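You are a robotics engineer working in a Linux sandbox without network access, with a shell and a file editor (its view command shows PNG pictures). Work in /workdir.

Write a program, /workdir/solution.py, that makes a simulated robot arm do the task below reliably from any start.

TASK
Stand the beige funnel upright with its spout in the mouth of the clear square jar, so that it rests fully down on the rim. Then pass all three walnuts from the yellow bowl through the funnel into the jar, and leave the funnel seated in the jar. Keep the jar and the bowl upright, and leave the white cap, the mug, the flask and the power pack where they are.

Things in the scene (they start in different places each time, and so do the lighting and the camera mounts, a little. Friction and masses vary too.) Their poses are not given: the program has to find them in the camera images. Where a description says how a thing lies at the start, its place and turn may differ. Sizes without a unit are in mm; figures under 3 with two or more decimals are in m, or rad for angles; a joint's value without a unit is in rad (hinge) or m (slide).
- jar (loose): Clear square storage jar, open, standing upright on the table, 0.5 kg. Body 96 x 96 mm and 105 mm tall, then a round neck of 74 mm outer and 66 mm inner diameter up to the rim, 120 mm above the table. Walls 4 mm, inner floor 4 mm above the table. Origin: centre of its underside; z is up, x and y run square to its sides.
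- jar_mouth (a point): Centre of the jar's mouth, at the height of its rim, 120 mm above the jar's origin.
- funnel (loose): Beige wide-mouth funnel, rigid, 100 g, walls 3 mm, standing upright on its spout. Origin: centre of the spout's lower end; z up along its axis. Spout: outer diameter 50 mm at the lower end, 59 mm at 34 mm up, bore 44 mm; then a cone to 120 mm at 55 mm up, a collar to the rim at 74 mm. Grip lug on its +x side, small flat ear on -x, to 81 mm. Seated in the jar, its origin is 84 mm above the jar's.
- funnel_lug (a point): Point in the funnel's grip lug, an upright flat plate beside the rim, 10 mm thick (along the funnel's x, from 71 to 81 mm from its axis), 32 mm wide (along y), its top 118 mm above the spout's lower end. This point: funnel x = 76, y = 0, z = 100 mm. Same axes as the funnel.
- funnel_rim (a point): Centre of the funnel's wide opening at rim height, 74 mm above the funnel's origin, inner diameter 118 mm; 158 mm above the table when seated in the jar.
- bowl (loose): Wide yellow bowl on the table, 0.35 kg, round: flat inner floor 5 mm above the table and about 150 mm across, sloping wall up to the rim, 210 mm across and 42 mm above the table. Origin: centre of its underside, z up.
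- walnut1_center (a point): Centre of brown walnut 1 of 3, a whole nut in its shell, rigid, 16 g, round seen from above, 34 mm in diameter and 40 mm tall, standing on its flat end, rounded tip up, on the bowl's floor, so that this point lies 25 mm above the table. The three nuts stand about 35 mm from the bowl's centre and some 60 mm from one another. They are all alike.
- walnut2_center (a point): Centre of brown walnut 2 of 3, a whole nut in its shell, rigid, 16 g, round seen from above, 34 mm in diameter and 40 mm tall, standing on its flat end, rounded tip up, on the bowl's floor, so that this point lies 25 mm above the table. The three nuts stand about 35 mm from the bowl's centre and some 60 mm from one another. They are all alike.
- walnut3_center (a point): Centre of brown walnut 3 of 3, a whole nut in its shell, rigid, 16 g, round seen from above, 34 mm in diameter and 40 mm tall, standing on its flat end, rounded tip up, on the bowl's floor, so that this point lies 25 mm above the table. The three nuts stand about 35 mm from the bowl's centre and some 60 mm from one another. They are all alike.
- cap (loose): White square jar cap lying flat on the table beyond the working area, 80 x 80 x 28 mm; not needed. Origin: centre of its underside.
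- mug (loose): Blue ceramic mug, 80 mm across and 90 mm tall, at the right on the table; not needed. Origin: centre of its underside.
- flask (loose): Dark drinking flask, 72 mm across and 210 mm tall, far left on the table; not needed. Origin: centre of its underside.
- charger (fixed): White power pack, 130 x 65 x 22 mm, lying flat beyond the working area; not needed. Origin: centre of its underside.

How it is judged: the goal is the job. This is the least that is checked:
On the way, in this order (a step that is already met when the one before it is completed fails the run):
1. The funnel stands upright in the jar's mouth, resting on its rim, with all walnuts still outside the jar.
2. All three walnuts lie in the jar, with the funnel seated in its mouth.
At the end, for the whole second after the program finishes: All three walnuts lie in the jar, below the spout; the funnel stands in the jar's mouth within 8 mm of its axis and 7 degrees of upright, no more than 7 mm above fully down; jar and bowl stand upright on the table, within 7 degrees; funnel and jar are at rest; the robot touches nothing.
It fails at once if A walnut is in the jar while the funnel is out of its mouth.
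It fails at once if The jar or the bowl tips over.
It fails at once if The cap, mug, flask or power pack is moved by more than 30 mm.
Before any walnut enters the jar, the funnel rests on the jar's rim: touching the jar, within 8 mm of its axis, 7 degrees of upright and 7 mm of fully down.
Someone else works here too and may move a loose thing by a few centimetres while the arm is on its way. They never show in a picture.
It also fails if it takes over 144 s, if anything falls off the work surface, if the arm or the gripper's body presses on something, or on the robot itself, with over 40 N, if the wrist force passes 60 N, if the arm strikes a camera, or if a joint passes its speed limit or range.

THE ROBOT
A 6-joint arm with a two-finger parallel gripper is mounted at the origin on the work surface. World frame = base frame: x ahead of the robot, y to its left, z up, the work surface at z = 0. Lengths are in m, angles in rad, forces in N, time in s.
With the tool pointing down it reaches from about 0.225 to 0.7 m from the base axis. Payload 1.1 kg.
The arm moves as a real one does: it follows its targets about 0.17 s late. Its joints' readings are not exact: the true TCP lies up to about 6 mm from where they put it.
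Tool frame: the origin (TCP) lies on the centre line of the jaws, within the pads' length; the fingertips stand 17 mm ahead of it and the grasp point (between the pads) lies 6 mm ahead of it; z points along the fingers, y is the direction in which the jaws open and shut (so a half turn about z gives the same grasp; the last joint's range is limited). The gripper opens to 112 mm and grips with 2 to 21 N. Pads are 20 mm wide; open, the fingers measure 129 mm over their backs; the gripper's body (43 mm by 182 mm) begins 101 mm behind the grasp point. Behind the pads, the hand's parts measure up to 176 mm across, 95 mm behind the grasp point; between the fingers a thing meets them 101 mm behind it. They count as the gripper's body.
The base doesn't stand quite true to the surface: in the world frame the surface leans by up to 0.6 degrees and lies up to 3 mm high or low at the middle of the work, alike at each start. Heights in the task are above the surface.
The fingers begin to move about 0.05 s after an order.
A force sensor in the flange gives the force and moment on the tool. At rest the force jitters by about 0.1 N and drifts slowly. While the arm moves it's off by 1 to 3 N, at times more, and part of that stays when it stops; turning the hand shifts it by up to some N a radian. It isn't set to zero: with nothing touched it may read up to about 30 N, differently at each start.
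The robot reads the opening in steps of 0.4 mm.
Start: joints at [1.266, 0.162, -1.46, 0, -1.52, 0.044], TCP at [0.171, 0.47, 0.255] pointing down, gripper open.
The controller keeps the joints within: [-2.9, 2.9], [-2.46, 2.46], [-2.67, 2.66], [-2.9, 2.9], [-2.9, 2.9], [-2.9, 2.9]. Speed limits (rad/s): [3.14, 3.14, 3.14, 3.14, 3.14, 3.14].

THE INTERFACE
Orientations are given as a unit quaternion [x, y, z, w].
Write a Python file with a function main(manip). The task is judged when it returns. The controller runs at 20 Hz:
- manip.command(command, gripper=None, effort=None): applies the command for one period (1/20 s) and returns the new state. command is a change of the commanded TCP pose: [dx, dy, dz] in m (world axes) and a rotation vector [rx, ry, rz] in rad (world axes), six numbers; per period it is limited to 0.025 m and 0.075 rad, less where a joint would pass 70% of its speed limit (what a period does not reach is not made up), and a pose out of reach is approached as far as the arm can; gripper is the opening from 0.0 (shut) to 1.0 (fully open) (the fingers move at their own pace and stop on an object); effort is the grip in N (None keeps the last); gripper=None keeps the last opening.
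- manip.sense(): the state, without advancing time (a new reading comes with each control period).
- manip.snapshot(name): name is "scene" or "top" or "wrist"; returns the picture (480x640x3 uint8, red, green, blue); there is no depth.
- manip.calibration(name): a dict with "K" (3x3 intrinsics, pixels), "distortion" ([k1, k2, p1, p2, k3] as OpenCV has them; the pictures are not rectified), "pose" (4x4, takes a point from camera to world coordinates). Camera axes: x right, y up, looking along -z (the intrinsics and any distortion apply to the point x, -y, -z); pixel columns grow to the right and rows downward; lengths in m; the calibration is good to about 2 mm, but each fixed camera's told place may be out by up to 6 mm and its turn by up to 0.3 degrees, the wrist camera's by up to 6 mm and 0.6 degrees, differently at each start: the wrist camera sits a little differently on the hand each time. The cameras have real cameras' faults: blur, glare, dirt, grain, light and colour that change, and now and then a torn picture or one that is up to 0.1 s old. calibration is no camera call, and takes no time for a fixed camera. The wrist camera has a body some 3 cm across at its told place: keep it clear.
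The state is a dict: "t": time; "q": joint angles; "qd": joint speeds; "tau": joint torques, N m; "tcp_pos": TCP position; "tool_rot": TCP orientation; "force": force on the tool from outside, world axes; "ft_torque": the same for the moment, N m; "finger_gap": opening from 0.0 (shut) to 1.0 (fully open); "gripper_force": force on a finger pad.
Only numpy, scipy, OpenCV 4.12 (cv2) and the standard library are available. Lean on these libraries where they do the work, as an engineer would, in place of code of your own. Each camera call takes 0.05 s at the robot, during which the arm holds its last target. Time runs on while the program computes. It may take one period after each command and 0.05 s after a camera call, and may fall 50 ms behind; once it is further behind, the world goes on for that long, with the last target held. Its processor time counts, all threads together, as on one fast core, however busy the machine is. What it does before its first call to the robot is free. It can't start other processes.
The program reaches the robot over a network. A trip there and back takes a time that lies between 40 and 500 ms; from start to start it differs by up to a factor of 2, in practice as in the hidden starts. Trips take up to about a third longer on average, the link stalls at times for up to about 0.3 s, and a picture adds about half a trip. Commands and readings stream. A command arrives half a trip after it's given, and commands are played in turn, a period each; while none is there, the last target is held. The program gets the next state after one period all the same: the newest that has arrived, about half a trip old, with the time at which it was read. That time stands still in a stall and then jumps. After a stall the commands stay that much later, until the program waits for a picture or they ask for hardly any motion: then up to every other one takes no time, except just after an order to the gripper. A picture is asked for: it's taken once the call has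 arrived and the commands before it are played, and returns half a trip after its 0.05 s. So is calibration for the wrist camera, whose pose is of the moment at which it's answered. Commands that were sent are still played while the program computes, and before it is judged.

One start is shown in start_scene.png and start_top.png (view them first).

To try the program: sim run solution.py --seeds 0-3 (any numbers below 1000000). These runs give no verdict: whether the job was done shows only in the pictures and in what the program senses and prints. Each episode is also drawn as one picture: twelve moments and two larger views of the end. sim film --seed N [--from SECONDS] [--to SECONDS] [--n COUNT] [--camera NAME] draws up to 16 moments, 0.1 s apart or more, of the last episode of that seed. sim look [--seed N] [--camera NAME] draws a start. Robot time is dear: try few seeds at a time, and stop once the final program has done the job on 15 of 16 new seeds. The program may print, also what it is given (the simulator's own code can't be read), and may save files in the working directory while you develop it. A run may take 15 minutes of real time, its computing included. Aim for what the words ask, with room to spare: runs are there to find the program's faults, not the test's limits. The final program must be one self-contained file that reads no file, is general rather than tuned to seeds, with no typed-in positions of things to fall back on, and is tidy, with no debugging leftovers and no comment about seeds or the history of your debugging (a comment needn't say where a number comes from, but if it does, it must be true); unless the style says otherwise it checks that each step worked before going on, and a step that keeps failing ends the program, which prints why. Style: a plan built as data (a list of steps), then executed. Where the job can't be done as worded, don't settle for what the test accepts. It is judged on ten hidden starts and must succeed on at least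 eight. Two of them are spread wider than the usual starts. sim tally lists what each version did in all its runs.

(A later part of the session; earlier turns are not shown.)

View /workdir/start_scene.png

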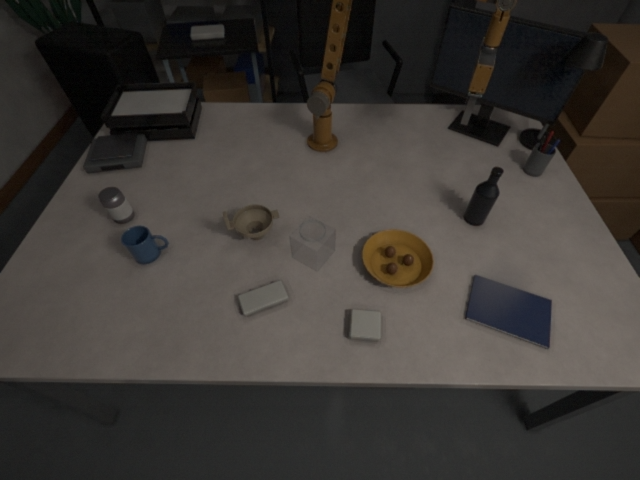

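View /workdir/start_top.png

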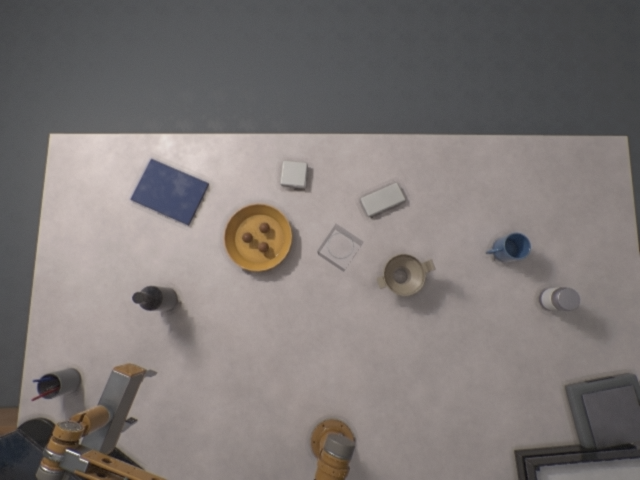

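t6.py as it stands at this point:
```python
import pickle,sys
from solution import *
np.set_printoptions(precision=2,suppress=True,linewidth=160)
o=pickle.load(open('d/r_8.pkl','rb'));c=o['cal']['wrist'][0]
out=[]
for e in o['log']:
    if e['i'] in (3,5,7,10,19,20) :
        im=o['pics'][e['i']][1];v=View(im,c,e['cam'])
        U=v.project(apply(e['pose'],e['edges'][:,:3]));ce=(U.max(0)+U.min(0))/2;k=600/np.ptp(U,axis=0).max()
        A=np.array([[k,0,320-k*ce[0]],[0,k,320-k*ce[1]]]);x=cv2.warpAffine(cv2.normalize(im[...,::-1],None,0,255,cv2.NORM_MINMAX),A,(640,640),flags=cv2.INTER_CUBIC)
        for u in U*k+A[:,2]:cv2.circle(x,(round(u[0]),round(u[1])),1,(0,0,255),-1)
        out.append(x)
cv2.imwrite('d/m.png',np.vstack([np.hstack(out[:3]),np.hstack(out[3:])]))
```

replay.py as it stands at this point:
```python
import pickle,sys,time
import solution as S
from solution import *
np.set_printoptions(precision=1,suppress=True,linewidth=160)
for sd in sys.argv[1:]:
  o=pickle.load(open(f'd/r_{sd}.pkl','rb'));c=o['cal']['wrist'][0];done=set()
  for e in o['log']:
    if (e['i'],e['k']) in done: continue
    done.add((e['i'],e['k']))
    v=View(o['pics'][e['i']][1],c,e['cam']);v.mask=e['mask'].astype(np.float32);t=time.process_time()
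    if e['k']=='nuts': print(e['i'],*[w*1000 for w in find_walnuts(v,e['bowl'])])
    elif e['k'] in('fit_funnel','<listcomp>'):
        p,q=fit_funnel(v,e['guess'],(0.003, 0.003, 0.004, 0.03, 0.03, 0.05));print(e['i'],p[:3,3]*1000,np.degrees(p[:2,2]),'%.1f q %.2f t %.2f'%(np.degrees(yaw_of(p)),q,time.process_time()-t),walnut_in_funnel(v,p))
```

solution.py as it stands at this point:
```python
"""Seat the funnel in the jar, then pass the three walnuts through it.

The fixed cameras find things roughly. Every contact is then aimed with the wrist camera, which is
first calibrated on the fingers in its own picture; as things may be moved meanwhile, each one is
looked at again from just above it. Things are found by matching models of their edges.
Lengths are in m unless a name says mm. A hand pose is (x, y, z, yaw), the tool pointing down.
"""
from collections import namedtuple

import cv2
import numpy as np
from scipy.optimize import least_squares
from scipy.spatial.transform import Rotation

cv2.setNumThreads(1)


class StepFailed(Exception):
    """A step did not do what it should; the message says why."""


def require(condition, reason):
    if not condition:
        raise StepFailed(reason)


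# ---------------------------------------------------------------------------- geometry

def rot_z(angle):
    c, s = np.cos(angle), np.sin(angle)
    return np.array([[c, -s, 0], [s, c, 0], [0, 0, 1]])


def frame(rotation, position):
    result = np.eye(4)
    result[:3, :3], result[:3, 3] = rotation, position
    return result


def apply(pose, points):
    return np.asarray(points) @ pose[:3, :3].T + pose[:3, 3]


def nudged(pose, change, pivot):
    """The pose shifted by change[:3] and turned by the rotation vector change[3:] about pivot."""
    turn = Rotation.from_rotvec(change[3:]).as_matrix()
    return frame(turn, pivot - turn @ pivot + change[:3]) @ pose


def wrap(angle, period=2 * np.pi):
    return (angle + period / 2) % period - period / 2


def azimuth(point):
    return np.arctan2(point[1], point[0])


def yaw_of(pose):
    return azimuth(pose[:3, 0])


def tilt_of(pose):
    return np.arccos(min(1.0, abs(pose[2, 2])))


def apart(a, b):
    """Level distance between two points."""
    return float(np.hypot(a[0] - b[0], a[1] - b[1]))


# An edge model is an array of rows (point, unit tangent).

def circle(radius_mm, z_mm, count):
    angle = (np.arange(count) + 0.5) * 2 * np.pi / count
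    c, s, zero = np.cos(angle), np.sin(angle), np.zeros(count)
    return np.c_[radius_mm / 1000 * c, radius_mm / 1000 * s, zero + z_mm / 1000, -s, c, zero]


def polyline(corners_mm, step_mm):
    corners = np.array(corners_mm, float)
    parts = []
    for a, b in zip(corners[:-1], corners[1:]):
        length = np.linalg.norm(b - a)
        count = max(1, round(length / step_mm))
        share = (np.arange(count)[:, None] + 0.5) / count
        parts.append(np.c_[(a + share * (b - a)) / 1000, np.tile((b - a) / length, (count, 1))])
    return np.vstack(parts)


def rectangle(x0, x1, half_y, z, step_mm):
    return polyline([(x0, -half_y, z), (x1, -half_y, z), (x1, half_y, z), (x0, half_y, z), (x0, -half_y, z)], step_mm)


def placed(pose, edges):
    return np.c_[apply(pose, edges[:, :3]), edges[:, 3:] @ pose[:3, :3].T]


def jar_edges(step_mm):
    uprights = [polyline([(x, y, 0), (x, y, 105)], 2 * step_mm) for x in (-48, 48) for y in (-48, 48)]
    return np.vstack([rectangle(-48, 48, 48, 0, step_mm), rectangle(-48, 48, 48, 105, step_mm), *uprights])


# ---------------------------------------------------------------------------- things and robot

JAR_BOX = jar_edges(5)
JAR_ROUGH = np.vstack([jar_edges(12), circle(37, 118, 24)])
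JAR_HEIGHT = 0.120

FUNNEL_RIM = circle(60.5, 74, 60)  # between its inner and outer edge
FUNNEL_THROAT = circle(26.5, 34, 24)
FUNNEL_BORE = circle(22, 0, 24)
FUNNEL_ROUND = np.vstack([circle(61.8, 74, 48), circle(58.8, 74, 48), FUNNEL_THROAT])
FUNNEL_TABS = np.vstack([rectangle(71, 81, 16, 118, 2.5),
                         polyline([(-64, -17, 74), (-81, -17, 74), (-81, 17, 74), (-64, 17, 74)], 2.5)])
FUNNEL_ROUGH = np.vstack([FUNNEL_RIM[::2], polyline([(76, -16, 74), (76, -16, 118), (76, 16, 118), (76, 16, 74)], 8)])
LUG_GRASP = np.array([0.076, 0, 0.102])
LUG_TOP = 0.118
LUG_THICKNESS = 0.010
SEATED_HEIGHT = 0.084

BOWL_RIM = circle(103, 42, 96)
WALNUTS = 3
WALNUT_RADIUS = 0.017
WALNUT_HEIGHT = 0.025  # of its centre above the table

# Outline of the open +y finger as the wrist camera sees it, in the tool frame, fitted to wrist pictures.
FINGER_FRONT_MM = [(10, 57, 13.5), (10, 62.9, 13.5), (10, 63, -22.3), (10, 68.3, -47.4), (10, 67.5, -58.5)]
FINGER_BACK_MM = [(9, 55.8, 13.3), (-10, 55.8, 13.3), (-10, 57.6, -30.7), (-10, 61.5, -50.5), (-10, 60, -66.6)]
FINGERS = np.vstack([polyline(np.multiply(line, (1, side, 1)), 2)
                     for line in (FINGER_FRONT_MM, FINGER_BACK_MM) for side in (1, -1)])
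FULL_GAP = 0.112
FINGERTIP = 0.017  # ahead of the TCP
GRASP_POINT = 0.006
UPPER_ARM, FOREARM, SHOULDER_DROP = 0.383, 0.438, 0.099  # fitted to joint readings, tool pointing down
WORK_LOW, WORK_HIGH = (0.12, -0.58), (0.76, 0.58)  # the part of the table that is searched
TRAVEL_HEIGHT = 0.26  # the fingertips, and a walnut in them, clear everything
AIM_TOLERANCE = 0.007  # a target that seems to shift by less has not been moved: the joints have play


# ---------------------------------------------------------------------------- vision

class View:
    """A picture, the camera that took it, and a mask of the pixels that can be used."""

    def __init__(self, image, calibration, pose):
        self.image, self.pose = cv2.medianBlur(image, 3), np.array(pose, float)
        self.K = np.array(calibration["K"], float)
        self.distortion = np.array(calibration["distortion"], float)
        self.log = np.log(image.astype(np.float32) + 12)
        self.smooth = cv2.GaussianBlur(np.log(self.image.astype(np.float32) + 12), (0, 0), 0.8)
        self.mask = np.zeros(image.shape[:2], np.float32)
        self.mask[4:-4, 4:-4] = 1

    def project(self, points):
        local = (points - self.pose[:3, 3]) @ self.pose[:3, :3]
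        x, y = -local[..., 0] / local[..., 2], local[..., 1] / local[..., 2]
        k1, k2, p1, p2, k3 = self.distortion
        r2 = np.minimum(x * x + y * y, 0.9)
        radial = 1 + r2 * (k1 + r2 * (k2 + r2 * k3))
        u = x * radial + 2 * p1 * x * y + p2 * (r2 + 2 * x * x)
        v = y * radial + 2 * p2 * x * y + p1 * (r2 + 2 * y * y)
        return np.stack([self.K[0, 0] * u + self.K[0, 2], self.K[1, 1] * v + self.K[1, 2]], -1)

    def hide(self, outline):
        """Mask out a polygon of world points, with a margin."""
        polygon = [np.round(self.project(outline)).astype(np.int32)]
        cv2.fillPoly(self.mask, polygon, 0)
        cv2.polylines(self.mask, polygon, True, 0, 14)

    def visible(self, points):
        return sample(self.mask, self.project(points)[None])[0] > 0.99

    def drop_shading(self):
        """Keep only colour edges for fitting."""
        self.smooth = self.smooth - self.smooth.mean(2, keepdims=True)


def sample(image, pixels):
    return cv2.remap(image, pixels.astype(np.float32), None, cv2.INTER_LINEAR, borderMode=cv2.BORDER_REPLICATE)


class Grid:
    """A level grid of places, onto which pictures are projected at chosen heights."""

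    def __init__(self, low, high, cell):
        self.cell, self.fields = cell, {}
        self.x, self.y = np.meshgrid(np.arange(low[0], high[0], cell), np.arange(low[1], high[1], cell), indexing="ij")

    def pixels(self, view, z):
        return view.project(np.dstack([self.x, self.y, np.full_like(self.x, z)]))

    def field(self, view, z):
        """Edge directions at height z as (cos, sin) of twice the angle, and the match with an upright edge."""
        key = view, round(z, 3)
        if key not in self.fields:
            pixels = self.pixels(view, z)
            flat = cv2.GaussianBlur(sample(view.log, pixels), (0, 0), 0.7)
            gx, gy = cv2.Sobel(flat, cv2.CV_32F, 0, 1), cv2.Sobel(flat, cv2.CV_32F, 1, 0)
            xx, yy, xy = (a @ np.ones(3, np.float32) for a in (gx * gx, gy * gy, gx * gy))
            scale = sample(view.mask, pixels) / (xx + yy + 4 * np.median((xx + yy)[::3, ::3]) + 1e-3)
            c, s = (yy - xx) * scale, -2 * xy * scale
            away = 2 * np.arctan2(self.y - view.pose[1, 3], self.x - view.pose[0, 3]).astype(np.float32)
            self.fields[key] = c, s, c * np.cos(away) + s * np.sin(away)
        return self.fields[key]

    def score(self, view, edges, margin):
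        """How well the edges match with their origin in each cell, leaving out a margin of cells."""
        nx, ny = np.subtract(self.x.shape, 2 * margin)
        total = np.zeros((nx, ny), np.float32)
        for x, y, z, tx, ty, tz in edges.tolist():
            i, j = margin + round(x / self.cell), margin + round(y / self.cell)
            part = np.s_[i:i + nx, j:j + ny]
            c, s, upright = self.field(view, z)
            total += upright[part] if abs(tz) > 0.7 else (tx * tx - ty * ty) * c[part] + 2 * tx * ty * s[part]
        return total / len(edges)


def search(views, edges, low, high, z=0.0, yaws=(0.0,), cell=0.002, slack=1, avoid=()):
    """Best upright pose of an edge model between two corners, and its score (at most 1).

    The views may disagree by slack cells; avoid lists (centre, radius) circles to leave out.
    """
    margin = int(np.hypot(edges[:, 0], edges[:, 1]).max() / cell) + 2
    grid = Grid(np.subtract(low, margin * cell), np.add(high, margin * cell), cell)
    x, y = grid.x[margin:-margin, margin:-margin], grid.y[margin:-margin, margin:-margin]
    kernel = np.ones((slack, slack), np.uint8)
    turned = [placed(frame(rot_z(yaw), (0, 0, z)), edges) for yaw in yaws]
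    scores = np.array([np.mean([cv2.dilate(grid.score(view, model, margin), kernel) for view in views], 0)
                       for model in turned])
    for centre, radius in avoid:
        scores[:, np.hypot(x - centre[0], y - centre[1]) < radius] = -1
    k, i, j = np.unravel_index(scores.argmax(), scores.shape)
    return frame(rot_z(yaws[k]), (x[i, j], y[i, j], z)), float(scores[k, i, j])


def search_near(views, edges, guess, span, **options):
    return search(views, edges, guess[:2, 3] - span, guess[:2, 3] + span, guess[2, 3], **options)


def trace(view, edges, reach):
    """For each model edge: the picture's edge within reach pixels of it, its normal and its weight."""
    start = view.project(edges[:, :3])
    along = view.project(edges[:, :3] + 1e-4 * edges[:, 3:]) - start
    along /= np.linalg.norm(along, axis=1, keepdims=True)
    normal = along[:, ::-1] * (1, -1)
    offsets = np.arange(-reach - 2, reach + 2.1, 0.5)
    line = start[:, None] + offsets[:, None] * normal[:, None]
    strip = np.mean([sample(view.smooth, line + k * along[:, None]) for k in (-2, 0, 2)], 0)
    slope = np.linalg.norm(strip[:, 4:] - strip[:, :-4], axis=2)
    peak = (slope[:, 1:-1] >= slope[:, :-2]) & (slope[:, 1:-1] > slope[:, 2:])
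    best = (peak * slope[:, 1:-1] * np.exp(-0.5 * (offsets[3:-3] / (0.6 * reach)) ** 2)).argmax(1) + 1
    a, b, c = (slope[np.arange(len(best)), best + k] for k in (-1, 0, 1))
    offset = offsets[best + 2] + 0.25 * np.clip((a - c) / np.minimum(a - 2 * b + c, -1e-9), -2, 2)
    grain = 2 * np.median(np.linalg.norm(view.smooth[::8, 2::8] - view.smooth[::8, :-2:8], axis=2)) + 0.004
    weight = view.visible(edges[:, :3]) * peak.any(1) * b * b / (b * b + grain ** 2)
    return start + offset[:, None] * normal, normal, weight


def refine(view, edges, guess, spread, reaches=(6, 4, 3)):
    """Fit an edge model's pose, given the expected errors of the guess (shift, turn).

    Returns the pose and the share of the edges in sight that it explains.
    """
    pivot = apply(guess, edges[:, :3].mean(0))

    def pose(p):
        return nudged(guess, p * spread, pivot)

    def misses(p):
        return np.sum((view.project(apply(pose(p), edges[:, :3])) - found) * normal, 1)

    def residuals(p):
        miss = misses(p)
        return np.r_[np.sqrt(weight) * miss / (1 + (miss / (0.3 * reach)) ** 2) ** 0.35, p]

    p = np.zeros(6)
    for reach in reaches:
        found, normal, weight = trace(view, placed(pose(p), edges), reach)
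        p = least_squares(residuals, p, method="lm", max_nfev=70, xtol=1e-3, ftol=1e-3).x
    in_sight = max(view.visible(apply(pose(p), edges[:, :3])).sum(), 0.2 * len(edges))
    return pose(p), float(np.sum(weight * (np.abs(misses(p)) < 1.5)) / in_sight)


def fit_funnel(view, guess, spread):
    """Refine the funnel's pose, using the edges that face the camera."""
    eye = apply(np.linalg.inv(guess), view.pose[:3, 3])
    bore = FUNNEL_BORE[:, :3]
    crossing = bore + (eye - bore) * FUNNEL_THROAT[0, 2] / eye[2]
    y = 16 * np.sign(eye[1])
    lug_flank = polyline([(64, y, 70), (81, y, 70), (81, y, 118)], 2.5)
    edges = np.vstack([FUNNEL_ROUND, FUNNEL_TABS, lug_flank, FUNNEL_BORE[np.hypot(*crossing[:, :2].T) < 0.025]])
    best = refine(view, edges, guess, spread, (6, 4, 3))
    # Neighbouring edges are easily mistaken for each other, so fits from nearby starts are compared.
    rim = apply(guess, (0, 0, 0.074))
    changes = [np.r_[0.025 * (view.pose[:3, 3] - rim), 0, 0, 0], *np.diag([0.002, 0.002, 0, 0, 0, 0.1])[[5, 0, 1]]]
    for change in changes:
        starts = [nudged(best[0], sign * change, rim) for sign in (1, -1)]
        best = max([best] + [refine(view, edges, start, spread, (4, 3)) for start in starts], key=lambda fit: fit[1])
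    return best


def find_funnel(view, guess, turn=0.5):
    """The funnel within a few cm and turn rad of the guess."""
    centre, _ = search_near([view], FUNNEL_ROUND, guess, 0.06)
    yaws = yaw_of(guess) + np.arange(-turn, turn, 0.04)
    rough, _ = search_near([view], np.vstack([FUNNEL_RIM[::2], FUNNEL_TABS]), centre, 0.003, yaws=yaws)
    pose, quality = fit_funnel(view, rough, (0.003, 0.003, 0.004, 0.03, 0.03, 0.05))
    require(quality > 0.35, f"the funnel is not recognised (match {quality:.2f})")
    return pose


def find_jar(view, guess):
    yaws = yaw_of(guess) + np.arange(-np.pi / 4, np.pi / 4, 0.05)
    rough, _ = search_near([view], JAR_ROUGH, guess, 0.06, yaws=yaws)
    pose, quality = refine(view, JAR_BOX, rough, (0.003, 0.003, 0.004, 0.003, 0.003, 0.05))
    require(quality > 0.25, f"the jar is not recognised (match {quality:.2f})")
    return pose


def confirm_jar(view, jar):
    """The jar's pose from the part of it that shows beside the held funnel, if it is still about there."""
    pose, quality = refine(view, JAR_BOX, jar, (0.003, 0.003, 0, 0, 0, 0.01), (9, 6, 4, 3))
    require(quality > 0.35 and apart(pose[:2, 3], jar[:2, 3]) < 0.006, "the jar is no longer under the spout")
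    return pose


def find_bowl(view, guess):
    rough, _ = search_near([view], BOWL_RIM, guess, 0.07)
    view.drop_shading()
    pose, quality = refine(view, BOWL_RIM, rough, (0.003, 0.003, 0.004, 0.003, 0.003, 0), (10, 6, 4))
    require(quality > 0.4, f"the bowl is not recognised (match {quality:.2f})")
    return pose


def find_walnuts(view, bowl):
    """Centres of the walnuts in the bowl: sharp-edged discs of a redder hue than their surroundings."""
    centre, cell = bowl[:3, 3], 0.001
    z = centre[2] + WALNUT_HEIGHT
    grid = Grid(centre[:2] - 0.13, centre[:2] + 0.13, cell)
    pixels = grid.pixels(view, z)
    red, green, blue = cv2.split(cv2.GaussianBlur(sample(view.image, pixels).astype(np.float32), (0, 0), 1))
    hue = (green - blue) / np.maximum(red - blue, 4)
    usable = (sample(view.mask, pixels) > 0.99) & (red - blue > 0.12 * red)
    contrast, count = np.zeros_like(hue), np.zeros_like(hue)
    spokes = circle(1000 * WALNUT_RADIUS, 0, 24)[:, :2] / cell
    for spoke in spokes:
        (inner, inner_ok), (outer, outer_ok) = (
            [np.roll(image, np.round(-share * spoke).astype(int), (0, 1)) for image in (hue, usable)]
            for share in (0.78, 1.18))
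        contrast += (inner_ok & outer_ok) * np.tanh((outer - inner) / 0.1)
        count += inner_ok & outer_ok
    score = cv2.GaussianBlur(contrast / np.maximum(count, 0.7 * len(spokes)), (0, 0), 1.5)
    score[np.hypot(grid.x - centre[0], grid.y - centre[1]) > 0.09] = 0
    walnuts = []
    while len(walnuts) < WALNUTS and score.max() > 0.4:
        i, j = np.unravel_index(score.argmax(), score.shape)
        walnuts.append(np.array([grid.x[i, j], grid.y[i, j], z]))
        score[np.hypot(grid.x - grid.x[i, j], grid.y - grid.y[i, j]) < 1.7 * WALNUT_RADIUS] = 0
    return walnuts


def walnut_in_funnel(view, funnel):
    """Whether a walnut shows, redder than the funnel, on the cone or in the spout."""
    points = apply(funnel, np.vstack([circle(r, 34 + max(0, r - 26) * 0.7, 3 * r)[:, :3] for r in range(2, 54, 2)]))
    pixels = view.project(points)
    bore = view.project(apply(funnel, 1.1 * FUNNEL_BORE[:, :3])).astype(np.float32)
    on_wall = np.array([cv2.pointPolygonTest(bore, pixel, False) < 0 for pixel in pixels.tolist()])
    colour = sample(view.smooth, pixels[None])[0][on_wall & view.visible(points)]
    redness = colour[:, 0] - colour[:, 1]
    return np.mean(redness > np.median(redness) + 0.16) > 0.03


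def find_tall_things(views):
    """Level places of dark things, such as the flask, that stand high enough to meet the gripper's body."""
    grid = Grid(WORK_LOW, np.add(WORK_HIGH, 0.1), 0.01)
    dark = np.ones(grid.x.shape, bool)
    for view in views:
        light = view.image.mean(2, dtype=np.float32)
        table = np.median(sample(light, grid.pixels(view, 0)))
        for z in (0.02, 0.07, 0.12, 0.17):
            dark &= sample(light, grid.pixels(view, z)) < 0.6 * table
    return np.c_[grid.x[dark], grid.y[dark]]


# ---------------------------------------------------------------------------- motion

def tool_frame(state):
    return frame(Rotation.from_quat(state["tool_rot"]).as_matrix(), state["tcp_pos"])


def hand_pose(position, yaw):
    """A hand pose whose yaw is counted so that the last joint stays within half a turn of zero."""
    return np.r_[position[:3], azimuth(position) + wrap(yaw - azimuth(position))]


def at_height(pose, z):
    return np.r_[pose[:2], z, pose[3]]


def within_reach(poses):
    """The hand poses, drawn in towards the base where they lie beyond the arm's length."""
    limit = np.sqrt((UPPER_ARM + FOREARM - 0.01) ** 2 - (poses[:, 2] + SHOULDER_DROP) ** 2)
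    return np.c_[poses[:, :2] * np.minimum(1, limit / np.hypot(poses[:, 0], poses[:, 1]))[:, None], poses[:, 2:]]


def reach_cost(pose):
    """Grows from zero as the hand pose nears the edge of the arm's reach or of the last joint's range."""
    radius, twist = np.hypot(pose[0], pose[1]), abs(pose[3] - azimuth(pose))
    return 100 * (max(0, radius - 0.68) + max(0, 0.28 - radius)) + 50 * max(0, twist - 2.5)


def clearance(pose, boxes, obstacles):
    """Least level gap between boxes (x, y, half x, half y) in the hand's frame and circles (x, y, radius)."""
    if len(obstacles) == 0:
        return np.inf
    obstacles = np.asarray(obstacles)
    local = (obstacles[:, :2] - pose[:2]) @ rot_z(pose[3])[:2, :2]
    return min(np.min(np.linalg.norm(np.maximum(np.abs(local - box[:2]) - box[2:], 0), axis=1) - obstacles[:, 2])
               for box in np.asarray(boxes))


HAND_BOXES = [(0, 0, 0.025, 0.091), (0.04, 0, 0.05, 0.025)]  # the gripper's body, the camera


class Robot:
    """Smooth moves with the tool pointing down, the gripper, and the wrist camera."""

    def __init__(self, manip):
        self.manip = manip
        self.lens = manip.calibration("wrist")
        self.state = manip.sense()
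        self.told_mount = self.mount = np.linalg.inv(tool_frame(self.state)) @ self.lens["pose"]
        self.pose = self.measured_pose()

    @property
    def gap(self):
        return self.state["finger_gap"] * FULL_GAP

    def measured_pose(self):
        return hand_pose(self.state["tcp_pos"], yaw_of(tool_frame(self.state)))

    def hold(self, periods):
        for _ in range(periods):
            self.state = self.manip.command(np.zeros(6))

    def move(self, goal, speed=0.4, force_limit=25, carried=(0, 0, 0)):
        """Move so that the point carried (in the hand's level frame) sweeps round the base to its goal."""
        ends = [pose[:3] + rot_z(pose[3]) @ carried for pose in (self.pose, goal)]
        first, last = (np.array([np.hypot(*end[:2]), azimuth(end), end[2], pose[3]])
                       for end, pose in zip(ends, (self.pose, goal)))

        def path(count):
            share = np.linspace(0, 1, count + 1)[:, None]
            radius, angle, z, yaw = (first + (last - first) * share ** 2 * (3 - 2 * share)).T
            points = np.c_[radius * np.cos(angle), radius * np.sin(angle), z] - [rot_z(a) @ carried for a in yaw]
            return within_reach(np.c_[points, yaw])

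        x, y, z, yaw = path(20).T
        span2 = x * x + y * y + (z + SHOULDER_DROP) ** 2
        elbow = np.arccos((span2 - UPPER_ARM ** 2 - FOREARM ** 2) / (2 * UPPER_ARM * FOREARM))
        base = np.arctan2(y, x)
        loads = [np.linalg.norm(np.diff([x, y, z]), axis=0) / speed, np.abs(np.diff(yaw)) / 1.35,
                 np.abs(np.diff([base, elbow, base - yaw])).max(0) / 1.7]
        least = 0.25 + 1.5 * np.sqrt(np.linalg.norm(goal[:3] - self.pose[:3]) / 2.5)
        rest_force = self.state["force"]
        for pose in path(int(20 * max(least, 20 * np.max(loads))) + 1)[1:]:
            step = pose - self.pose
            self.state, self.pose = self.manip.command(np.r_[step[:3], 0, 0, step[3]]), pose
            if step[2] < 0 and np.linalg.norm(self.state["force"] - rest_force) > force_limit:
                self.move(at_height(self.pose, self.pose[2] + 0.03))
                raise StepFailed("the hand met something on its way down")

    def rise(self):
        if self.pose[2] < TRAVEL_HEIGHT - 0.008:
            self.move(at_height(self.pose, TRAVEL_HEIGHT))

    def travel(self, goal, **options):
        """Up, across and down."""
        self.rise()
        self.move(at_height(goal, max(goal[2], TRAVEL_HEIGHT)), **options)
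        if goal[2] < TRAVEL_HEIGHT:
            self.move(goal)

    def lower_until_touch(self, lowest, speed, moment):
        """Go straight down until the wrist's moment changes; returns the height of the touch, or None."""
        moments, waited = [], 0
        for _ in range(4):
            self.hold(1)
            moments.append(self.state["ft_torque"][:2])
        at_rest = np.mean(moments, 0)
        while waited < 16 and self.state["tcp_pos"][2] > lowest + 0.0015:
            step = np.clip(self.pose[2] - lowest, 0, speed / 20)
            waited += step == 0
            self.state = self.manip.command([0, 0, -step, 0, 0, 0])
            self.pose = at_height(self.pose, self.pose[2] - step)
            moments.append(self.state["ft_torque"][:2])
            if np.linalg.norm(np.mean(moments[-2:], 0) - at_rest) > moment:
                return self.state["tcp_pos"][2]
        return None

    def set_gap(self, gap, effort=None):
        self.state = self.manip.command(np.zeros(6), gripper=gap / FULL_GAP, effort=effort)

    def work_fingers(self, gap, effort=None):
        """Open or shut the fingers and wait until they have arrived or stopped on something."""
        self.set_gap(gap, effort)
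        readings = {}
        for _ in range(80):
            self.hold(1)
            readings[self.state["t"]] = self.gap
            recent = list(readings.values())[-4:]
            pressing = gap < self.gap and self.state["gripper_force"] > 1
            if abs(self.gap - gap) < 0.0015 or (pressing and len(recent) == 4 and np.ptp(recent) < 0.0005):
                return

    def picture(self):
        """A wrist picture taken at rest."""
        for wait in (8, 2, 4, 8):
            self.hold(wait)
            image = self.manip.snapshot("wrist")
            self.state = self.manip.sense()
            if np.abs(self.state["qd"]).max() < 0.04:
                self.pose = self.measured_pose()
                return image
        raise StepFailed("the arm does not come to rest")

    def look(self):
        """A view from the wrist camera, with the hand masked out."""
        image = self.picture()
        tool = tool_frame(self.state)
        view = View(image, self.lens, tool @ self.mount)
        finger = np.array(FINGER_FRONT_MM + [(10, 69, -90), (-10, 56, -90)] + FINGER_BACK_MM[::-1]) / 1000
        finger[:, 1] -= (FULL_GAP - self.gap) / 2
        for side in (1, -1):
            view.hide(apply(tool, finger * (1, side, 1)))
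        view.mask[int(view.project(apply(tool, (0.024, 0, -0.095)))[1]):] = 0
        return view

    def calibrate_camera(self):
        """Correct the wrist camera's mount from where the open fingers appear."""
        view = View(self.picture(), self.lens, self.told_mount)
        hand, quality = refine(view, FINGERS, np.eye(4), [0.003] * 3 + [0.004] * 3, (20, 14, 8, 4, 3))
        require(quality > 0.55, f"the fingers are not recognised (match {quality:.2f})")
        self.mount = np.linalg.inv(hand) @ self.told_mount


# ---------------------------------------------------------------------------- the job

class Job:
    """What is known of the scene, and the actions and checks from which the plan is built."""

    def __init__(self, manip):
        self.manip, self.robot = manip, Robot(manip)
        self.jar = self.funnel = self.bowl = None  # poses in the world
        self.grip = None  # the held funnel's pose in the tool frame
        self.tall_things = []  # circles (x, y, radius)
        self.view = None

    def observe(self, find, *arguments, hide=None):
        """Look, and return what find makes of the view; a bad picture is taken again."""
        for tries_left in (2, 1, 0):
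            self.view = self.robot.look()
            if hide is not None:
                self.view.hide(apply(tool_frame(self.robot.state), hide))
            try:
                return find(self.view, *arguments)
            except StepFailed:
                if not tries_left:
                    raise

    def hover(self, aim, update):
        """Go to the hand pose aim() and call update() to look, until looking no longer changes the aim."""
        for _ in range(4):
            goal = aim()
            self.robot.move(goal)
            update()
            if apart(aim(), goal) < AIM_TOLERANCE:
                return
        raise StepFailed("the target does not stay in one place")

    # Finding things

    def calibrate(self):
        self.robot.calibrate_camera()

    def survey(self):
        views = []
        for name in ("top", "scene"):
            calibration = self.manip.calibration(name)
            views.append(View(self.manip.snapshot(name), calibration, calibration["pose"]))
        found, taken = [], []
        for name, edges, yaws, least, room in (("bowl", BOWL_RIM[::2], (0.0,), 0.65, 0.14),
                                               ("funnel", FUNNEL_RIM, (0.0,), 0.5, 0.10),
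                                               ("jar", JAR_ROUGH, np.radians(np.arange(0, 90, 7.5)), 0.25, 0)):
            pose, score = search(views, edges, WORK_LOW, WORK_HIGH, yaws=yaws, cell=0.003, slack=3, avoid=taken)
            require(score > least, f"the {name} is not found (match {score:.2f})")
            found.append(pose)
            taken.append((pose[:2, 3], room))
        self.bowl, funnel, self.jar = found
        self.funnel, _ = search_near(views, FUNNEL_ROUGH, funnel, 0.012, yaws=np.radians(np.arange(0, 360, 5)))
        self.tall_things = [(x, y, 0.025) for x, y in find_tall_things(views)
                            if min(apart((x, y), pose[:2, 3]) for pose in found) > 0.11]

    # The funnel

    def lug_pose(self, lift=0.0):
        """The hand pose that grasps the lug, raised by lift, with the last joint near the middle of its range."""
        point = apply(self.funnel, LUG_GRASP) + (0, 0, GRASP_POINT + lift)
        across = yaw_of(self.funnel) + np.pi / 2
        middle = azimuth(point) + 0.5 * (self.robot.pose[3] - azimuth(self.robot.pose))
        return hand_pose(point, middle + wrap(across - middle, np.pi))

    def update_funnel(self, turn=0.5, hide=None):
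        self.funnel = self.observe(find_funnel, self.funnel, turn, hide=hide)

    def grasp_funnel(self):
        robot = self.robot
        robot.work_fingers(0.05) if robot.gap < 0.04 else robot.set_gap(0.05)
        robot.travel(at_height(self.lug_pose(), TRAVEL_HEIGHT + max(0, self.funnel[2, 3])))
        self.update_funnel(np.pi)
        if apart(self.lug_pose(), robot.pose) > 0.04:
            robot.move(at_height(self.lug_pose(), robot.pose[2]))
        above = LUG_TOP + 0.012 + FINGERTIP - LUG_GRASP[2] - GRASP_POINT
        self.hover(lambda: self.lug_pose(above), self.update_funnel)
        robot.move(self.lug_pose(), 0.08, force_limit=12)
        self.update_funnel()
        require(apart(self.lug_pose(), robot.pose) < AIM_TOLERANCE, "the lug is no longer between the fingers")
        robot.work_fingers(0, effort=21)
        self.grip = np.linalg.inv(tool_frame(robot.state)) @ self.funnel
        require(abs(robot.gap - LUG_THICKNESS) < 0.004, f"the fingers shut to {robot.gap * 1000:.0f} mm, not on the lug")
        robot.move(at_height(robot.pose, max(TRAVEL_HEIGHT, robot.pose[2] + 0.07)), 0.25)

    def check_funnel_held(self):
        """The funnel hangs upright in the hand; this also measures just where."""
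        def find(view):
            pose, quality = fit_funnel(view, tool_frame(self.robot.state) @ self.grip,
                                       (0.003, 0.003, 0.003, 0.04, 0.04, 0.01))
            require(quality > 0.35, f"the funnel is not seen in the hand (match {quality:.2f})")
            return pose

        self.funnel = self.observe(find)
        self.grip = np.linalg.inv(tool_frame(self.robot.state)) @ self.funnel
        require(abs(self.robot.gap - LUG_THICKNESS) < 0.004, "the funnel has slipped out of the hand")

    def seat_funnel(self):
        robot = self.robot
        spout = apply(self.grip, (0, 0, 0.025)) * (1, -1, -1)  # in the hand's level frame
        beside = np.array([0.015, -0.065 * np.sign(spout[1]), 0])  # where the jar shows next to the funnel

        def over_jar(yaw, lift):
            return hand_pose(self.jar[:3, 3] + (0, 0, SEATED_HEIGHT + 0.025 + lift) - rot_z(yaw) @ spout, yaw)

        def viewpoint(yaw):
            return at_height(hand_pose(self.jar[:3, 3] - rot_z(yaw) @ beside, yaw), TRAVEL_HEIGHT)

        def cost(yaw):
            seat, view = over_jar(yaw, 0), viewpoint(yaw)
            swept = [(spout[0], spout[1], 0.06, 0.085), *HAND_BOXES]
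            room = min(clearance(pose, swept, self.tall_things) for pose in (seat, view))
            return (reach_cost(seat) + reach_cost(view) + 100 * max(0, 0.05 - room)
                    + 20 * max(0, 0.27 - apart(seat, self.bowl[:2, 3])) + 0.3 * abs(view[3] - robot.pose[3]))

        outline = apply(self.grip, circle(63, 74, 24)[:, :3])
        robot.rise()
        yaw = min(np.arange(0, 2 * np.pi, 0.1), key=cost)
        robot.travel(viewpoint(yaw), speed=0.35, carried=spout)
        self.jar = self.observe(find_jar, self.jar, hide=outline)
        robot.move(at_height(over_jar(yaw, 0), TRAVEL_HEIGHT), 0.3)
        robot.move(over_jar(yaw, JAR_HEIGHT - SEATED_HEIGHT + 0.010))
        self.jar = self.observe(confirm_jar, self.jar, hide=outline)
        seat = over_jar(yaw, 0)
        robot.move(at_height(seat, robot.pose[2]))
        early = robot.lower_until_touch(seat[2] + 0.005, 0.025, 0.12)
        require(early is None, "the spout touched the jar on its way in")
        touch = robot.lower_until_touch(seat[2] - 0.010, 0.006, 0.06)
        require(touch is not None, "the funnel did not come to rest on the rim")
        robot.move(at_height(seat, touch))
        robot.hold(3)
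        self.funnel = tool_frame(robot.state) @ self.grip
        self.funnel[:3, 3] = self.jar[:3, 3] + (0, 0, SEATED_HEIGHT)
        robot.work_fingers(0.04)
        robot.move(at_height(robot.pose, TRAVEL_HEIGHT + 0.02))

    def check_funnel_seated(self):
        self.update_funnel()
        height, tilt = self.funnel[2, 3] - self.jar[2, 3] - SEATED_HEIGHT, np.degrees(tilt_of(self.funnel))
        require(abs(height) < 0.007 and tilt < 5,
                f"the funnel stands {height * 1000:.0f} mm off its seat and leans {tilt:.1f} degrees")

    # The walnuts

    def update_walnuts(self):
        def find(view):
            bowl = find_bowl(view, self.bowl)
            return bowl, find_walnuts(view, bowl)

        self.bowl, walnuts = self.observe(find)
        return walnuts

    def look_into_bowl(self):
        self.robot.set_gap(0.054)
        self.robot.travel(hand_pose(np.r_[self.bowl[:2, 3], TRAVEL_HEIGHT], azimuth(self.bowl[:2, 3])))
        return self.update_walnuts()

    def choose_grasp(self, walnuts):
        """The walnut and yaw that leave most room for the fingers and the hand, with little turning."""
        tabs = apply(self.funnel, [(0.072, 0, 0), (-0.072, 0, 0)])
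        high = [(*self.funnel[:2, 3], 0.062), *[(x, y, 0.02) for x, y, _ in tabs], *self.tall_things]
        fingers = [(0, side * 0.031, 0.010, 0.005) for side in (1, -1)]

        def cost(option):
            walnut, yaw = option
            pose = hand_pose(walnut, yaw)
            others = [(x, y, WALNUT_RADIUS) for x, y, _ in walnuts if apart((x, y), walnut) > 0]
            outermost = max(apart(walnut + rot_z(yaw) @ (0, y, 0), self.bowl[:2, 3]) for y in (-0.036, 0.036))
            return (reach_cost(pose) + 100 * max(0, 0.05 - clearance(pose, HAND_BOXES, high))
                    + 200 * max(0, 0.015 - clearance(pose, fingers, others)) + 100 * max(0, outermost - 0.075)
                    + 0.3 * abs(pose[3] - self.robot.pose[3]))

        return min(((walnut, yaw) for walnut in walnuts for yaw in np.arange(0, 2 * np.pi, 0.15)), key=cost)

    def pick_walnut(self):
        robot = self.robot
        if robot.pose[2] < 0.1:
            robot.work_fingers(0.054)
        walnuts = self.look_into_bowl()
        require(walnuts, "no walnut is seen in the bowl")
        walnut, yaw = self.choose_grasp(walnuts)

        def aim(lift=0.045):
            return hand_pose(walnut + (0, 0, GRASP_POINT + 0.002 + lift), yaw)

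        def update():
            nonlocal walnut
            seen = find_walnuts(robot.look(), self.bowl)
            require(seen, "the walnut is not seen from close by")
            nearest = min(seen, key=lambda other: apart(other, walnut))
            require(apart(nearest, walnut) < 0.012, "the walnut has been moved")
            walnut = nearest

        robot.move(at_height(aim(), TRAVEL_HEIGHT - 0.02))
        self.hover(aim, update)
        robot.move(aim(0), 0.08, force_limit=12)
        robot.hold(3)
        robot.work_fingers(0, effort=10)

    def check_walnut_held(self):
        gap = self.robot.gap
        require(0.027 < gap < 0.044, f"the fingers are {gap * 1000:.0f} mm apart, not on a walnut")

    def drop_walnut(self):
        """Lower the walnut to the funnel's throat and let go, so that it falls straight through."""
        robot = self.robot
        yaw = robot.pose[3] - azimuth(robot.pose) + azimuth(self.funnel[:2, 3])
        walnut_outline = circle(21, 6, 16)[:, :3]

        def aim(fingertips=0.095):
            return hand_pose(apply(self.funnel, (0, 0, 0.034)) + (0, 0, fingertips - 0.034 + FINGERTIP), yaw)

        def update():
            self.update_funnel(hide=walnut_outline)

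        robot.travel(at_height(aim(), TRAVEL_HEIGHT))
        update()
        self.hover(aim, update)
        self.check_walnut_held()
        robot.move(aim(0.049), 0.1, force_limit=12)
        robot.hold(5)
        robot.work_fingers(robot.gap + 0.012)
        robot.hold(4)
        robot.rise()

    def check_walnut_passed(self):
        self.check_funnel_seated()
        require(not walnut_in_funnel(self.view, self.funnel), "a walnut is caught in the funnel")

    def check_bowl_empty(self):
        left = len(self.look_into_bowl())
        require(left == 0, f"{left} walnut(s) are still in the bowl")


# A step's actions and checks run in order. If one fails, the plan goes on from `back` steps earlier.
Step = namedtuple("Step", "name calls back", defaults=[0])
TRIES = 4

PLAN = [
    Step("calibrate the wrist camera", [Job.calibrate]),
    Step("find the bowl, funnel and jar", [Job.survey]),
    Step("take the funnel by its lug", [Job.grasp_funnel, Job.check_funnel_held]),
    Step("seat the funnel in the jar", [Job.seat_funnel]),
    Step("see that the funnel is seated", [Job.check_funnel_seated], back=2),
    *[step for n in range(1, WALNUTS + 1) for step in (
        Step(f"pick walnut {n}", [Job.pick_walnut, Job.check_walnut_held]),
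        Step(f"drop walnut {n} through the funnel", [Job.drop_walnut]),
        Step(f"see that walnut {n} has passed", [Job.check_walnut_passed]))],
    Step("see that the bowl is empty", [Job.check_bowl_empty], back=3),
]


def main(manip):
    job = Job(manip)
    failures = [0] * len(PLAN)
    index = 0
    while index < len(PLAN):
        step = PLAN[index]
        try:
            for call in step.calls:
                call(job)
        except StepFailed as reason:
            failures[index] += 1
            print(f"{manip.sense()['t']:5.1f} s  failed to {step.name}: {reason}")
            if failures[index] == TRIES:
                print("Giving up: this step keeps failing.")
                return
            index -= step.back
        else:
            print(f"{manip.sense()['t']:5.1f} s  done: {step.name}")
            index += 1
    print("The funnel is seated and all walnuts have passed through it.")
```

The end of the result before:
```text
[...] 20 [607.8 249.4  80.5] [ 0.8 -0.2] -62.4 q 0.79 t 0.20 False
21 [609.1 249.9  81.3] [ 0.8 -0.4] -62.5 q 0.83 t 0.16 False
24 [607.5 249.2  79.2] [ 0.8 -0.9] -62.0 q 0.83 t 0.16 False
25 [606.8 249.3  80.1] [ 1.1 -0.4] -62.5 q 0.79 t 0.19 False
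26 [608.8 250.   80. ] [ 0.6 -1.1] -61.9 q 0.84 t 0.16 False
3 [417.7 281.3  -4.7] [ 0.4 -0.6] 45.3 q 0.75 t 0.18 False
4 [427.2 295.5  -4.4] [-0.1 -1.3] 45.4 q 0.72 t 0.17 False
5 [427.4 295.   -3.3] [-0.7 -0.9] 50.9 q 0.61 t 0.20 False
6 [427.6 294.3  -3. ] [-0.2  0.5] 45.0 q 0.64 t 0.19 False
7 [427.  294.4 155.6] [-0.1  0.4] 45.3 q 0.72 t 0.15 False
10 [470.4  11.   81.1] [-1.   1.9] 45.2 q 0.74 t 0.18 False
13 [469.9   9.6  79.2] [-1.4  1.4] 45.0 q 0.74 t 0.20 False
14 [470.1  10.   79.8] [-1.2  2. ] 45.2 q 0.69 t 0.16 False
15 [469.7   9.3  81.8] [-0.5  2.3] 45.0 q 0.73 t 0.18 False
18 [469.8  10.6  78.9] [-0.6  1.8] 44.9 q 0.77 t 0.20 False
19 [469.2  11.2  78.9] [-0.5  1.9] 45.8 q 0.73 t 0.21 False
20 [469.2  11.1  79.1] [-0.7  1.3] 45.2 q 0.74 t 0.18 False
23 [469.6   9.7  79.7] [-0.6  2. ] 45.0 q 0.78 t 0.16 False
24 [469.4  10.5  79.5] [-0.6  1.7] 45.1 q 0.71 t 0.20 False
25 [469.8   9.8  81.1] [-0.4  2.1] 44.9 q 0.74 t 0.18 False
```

```bash
cd /workdir; cat > t6.py <<'E'
import pickle,sys
import solution as S
from solution import *
np.set_printoptions(precision=2,suppress=True,linewidth=160)
out=[];r0=S.refine;L=[]
def r(v,e,g,*a):
    p,q=r0(v,e,g,*a);L.append(e);print('  %.1f>%.1f %.2f'%(np.degrees(yaw_of(g)),np.degrees(yaw_of(p)),q),end='');return p,q
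S.refine=r
for sd,I in ((8,(4,5,6)),(12,(5,6,7))):
  o=pickle.load(open(f'd/r_{sd}.pkl','rb'));c=o['cal']['wrist'][0]
  for e in o['log']:
    if e['i'] in I :
        im=o['pics'][e['i']][1];v=View(im,c,e['cam']);v.mask=e['mask'].astype(np.float32)
        p,q=fit_funnel(v,e['guess'],(0.003, 0.003, 0.004, 0.03, 0.03, 0.05));print()
        U=v.project(apply(p,L[-1][:,:3]));ce=v.project(apply(p,(.05,0,.08)));k=2.8
        A=np.array([[k,0,320-k*ce[0]],[0,k,320-k*ce[1]]]);x=cv2.warpAffine(cv2.normalize(im[...,::-1],None,0,255,cv2.NORM_MINMAX),A,(640,640),flags=cv2.INTER_CUBIC)
        for u in U*k+A[:,2]:cv2.circle(x,(round(u[0]),round(u[1])),1,(0,0,255),-1)
        out.append(x)
cv2.imwrite('d/m.png',np.vstack([np.hstack(out[:3]),np.hstack(out[3:])]))
E
python3 t6.py
```

View /workdir/d/m.png

```text
  46.4>45.4 0.68  45.4>46.0 0.64  45.4>45.4 0.72  51.1>50.7 0.52  39.7>39.9 0.56  45.4>45.9 0.61  45.4>45.4 0.69  45.4>46.5 0.58  45.4>45.4 0.69
  46.9>46.3 0.51  46.3>45.8 0.55  46.3>46.0 0.54  51.5>51.2 0.59  40.1>41.5 0.56  51.2>49.5 0.57  51.2>50.9 0.61  50.9>51.4 0.44  50.9>50.5 0.60
  46.8>45.0 0.64  45.0>45.5 0.40  45.0>44.3 0.58  50.8>50.1 0.56  39.3>39.5 0.52  45.0>44.9 0.48  45.0>43.8 0.52  45.0>46.6 0.53  45.0>44.5 0.57
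  -93.0>-92.0 0.75  -92.0>-91.9 0.75  -92.0>-91.7 0.74  -86.2>-85.8 0.60  -97.6>-95.8 0.67  -91.9>-91.9 0.75  -91.9>-92.2 0.75  -91.9>-91.9 0.71  -91.9>-91.9 0.74
  -90.9>-91.4 0.71  -91.4>-91.4 0.70  -91.4>-91.4 0.70  -85.7>-84.9 0.63  -97.1>-95.7 0.63  -91.4>-91.4 0.71  -91.4>-90.0 0.65  -91.4>-91.4 0.69  -91.4>-91.4 0.70
  -90.4>-89.3 0.64  -89.3>-91.2 0.46  -89.3>-88.8 0.45  -83.6>-84.1 0.43  -95.1>-93.6 0.54  -89.3>-90.1 0.60  -89.3>-92.2 0.45  -89.3>-89.2 0.39  -89.3>-89.0 0.35
```

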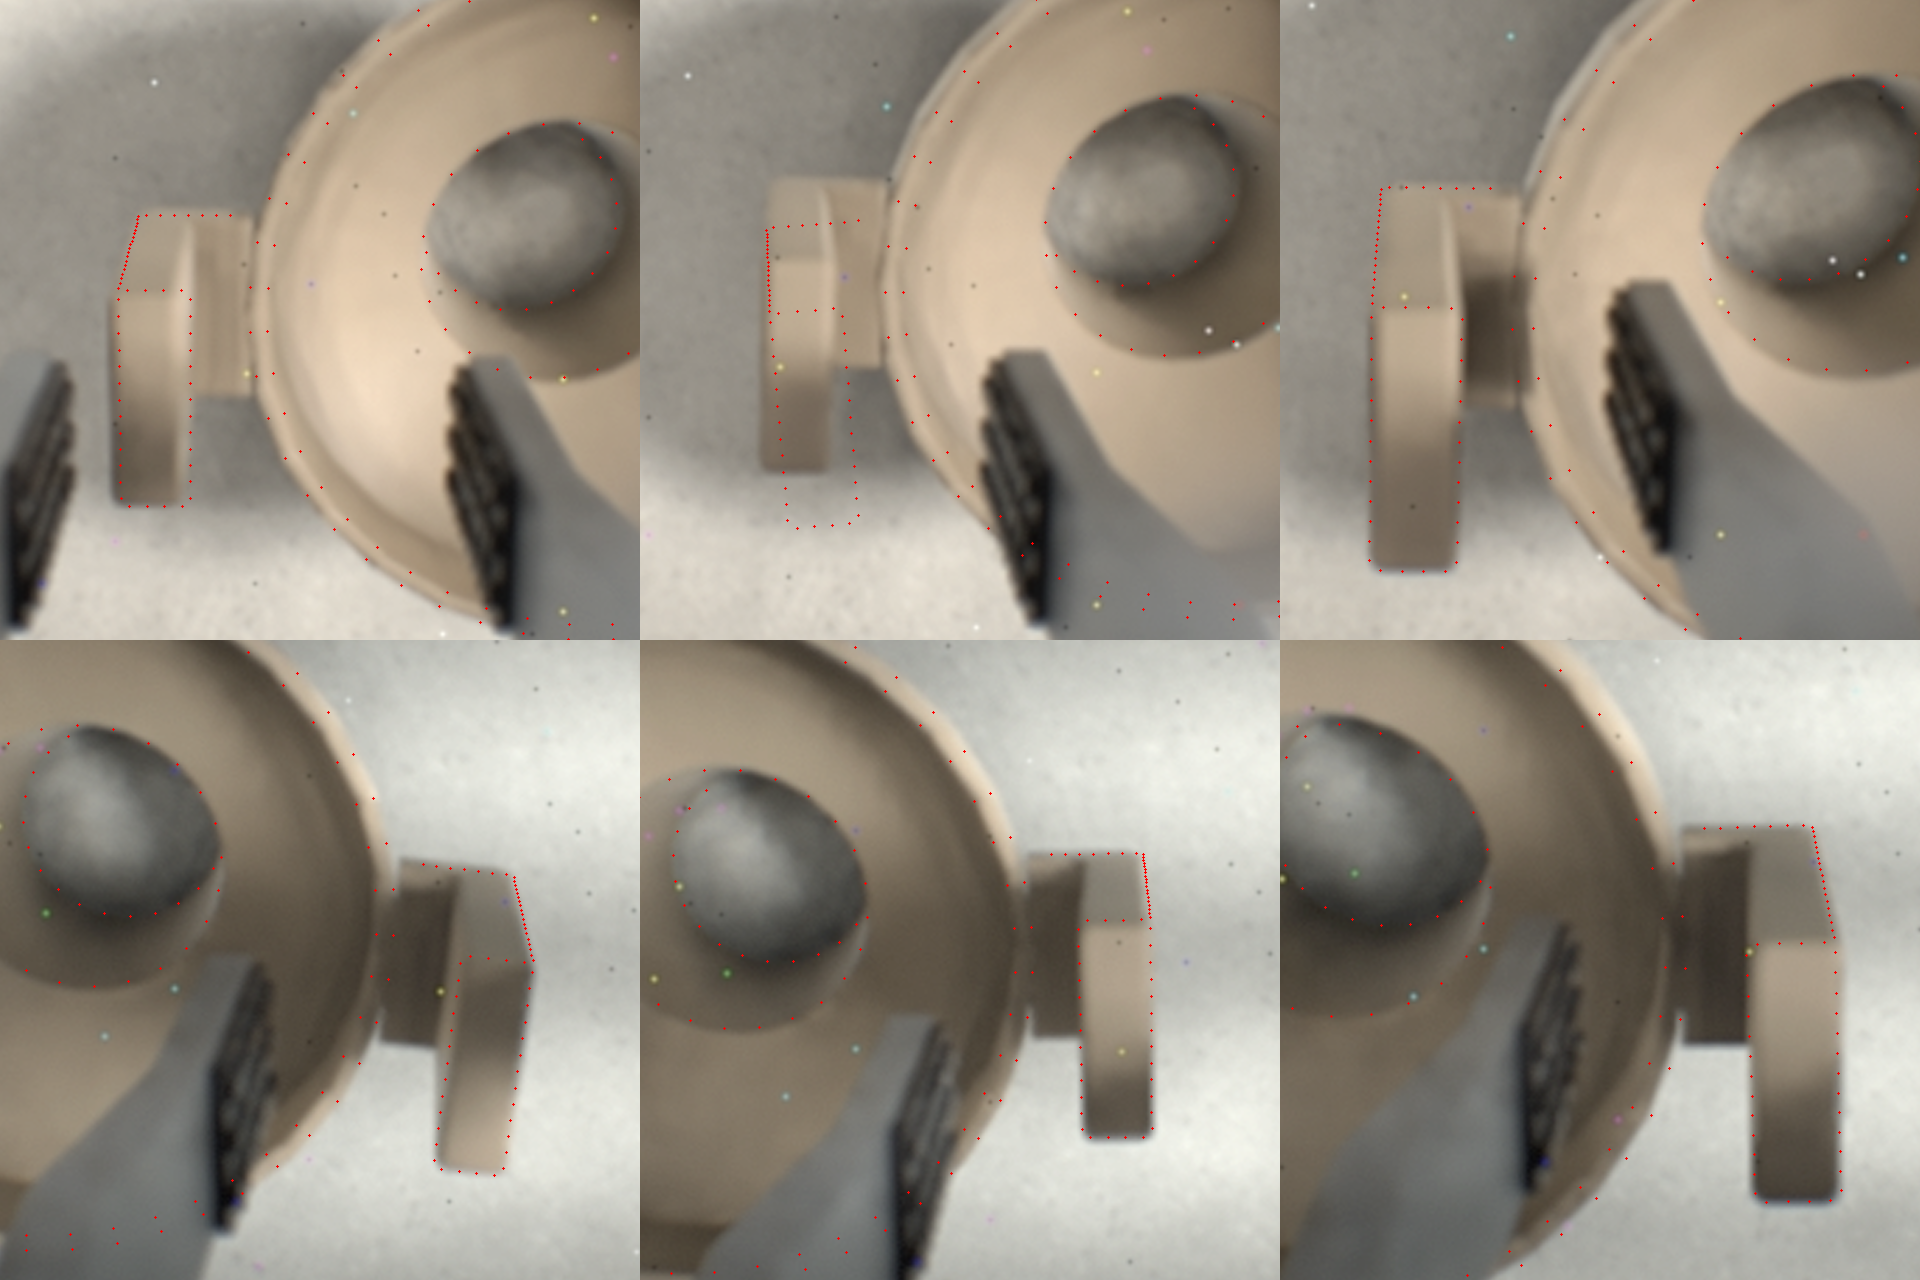

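```bash
cd /workdir; python3 - <<'E'
s=open('solution.py').read()
def rep(a,b):
    global s
    assert s.count(a)==1,a
    s=s.replace(a,b)
a=s.index("FUNNEL_TABS =");b=s.index("FUNNEL_ROUGH =")
s=s[:a]+'''FUNNEL_TABS = np.vstack(  # the lug's top and foot and the ear; the radial edges, which tell the yaw, are dense
    [polyline([(x, -16, z), (x, 16, z)], 3) for x, z in ((71, 118), (81, 118), (-81, 74))]
    + [polyline([(x0, side * y, z), (x1, side * y, z)], 1.2) for side in (1, -1)
       for x0, x1, y, z in ((71, 81, 16, 118), (63, 75, 16, 72), (-64, -81, 17, 74))])
'''+s[b:]
rep('''    y = 16 * np.sign(eye[1])
    lug_flank = polyline([(64, y, 70), (81, y, 70), (81, y, 118)], 2.5)
''','')
rep("FUNNEL_TABS, lug_flank, ","FUNNEL_TABS, ")
rep('''"""Refine the funnel's pose, using the edges that face the camera."""''','''"""Refine the funnel's pose, using only as much of the bore as shows through the throat."""''')
a=s.index("    # Neighbouring edges");b=s.index("def find_funnel")
s=s[:a]+'''    # The rim's two edges are easily mistaken for each other, so fits from nearby starts are compared.
    ray = view.pose[:3, 3] - apply(guess, (0, 0, 0.074))
    for shift in np.array([0.025 * ray, (0.002, 0, 0), (0, 0.002, 0)]):
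        starts = [frame(np.eye(3), sign * shift) @ best[0] for sign in (1, -1)]
        best = max([best] + [refine(view, edges, start, spread, (4, 3)) for start in starts], key=lambda fit: fit[1])
    return best


'''+s[b:]
rep("0.025, 0.12)","0.025, 0.2)");rep("0.006, 0.06)","0.006, 0.12)")
open('solution.py','w').write(s)
s=open('replay.py').read()
s=s.replace("p,q=fit_funnel(v,e['guess'],(0.003, 0.003, 0.004, 0.03, 0.03, 0.05))","g=frame(rot_z(yaw_of(e['pose'])+.2),e['pose'][:3,3]+[.011,-.02,.002]);p=find_funnel(v,g,np.pi);q=Q[-1]")
s=s.replace("for sd in","Q=[];ff=S.fit_funnel\ndef f2(*a):\n    r=ff(*a);Q.append(r[1]);return r\nS.fit_funnel=f2\nfor sd in")
open('replay.py','w').write(s)
E
OMP_NUM_THREADS=1 python3 replay.py 12 8 | grep q
```

```text
3 [ 562.5 -250.    -6.8] [0.6 0.7] -92.0 q 0.81 t 0.35 False
4 [ 563.7 -246.4   -6.4] [ 0.9 -0. ] -91.6 q 0.77 t 0.33 False
5 [ 562.5 -249.9   -4.8] [0.8 0.1] -92.0 q 0.73 t 0.31 False
6 [ 564.  -246.5   -4.8] [0.9 0. ] -91.5 q 0.74 t 0.31 False
7 [ 563.  -249.3   -4.9] [0.6 0.1] -91.9 q 0.68 t 0.32 False
8 [ 562.9 -246.9  152.6] [ 0.6 -0.1] -90.4 q 0.74 t 0.33 False
11 [606.4 248.6  78. ] [ 1.5 -0.4] -62.7 q 0.85 t 0.30 False
14 [607.4 249.7  78.9] [ 1.2 -0.4] -62.7 q 0.83 t 0.31 False
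15 [606.5 249.9  78.7] [ 1.4 -0.6] -62.8 q 0.78 t 0.30 False
16 [607.5 250.1  79.5] [ 1.3 -0.6] -62.7 q 0.83 t 0.31 False
19 [607.7 248.4  80.4] [1.4 0.1] -62.3 q 0.82 t 0.29 False
20 [606.9 248.7  80.3] [2.  0.6] -61.8 q 0.76 t 0.31 False
21 [608.8 249.7  81.2] [1.3 0. ] -62.1 q 0.81 t 0.31 False
24 [606.8 248.9  78.4] [ 1.6 -0.7] -62.9 q 0.80 t 0.30 False
25 [606.5 249.1  80.2] [ 1.4 -0.1] -62.5 q 0.76 t 0.32 False
26 [608.3 249.3  78.9] [ 1.3 -0.8] -62.8 q 0.81 t 0.30 False
3 [417.9 281.4  -4.7] [ 0.3 -0.4] 45.5 q 0.72 t 0.30 False
4 [426.6 295.   -4.7] [ 0.1 -0.9] 45.7 q 0.72 t 0.33 False
5 [426.8 293.8  -3.4] [0.4 0.5] 45.8 q 0.70 t 0.33 False
6 [425.2 295.6  -5.2] [ 1.2 -1.2] 11.1 q 0.49 t 0.31 False
7 [426.5 294.5 154.8] [-0.1 -0.2] -135.3 q 0.71 t 0.33 False
10 [470.5  11.1  81.3] [-0.8  2. ] 45.4 q 0.75 t 0.33 False
13 [469.9   9.3  79.7] [-0.8  2.1] 45.2 q 0.79 t 0.31 False
14 [469.7  10.1  79.5] [-0.9  1.8] 45.1 q 0.78 t 0.33 False
15 [469.6   9.4  81.7] [-0.5  2.3] 45.1 q 0.80 t 0.31 False
18 [469.4  10.7  79.2] [-0.5  1.7] 45.2 q 0.81 t 0.33 False
19 [469.   11.5  78.8] [-0.2  1.6] 45.6 q 0.78 t 0.36 False
20 [469.6  10.8  80.6] [-0.3  1.8] 45.2 q 0.79 t 0.35 False
23 [469.4   9.7  79.6] [-0.5  2. ] 45.1 q 0.79 t 0.35 False
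24 [469.1  10.5  79.3] [-0.4  1.7] 45.3 q 0.74 t 0.33 False
25 [469.7   9.8  80.9] [-0.4  2.1] 45.0 q 0.75 t 0.26 False
```

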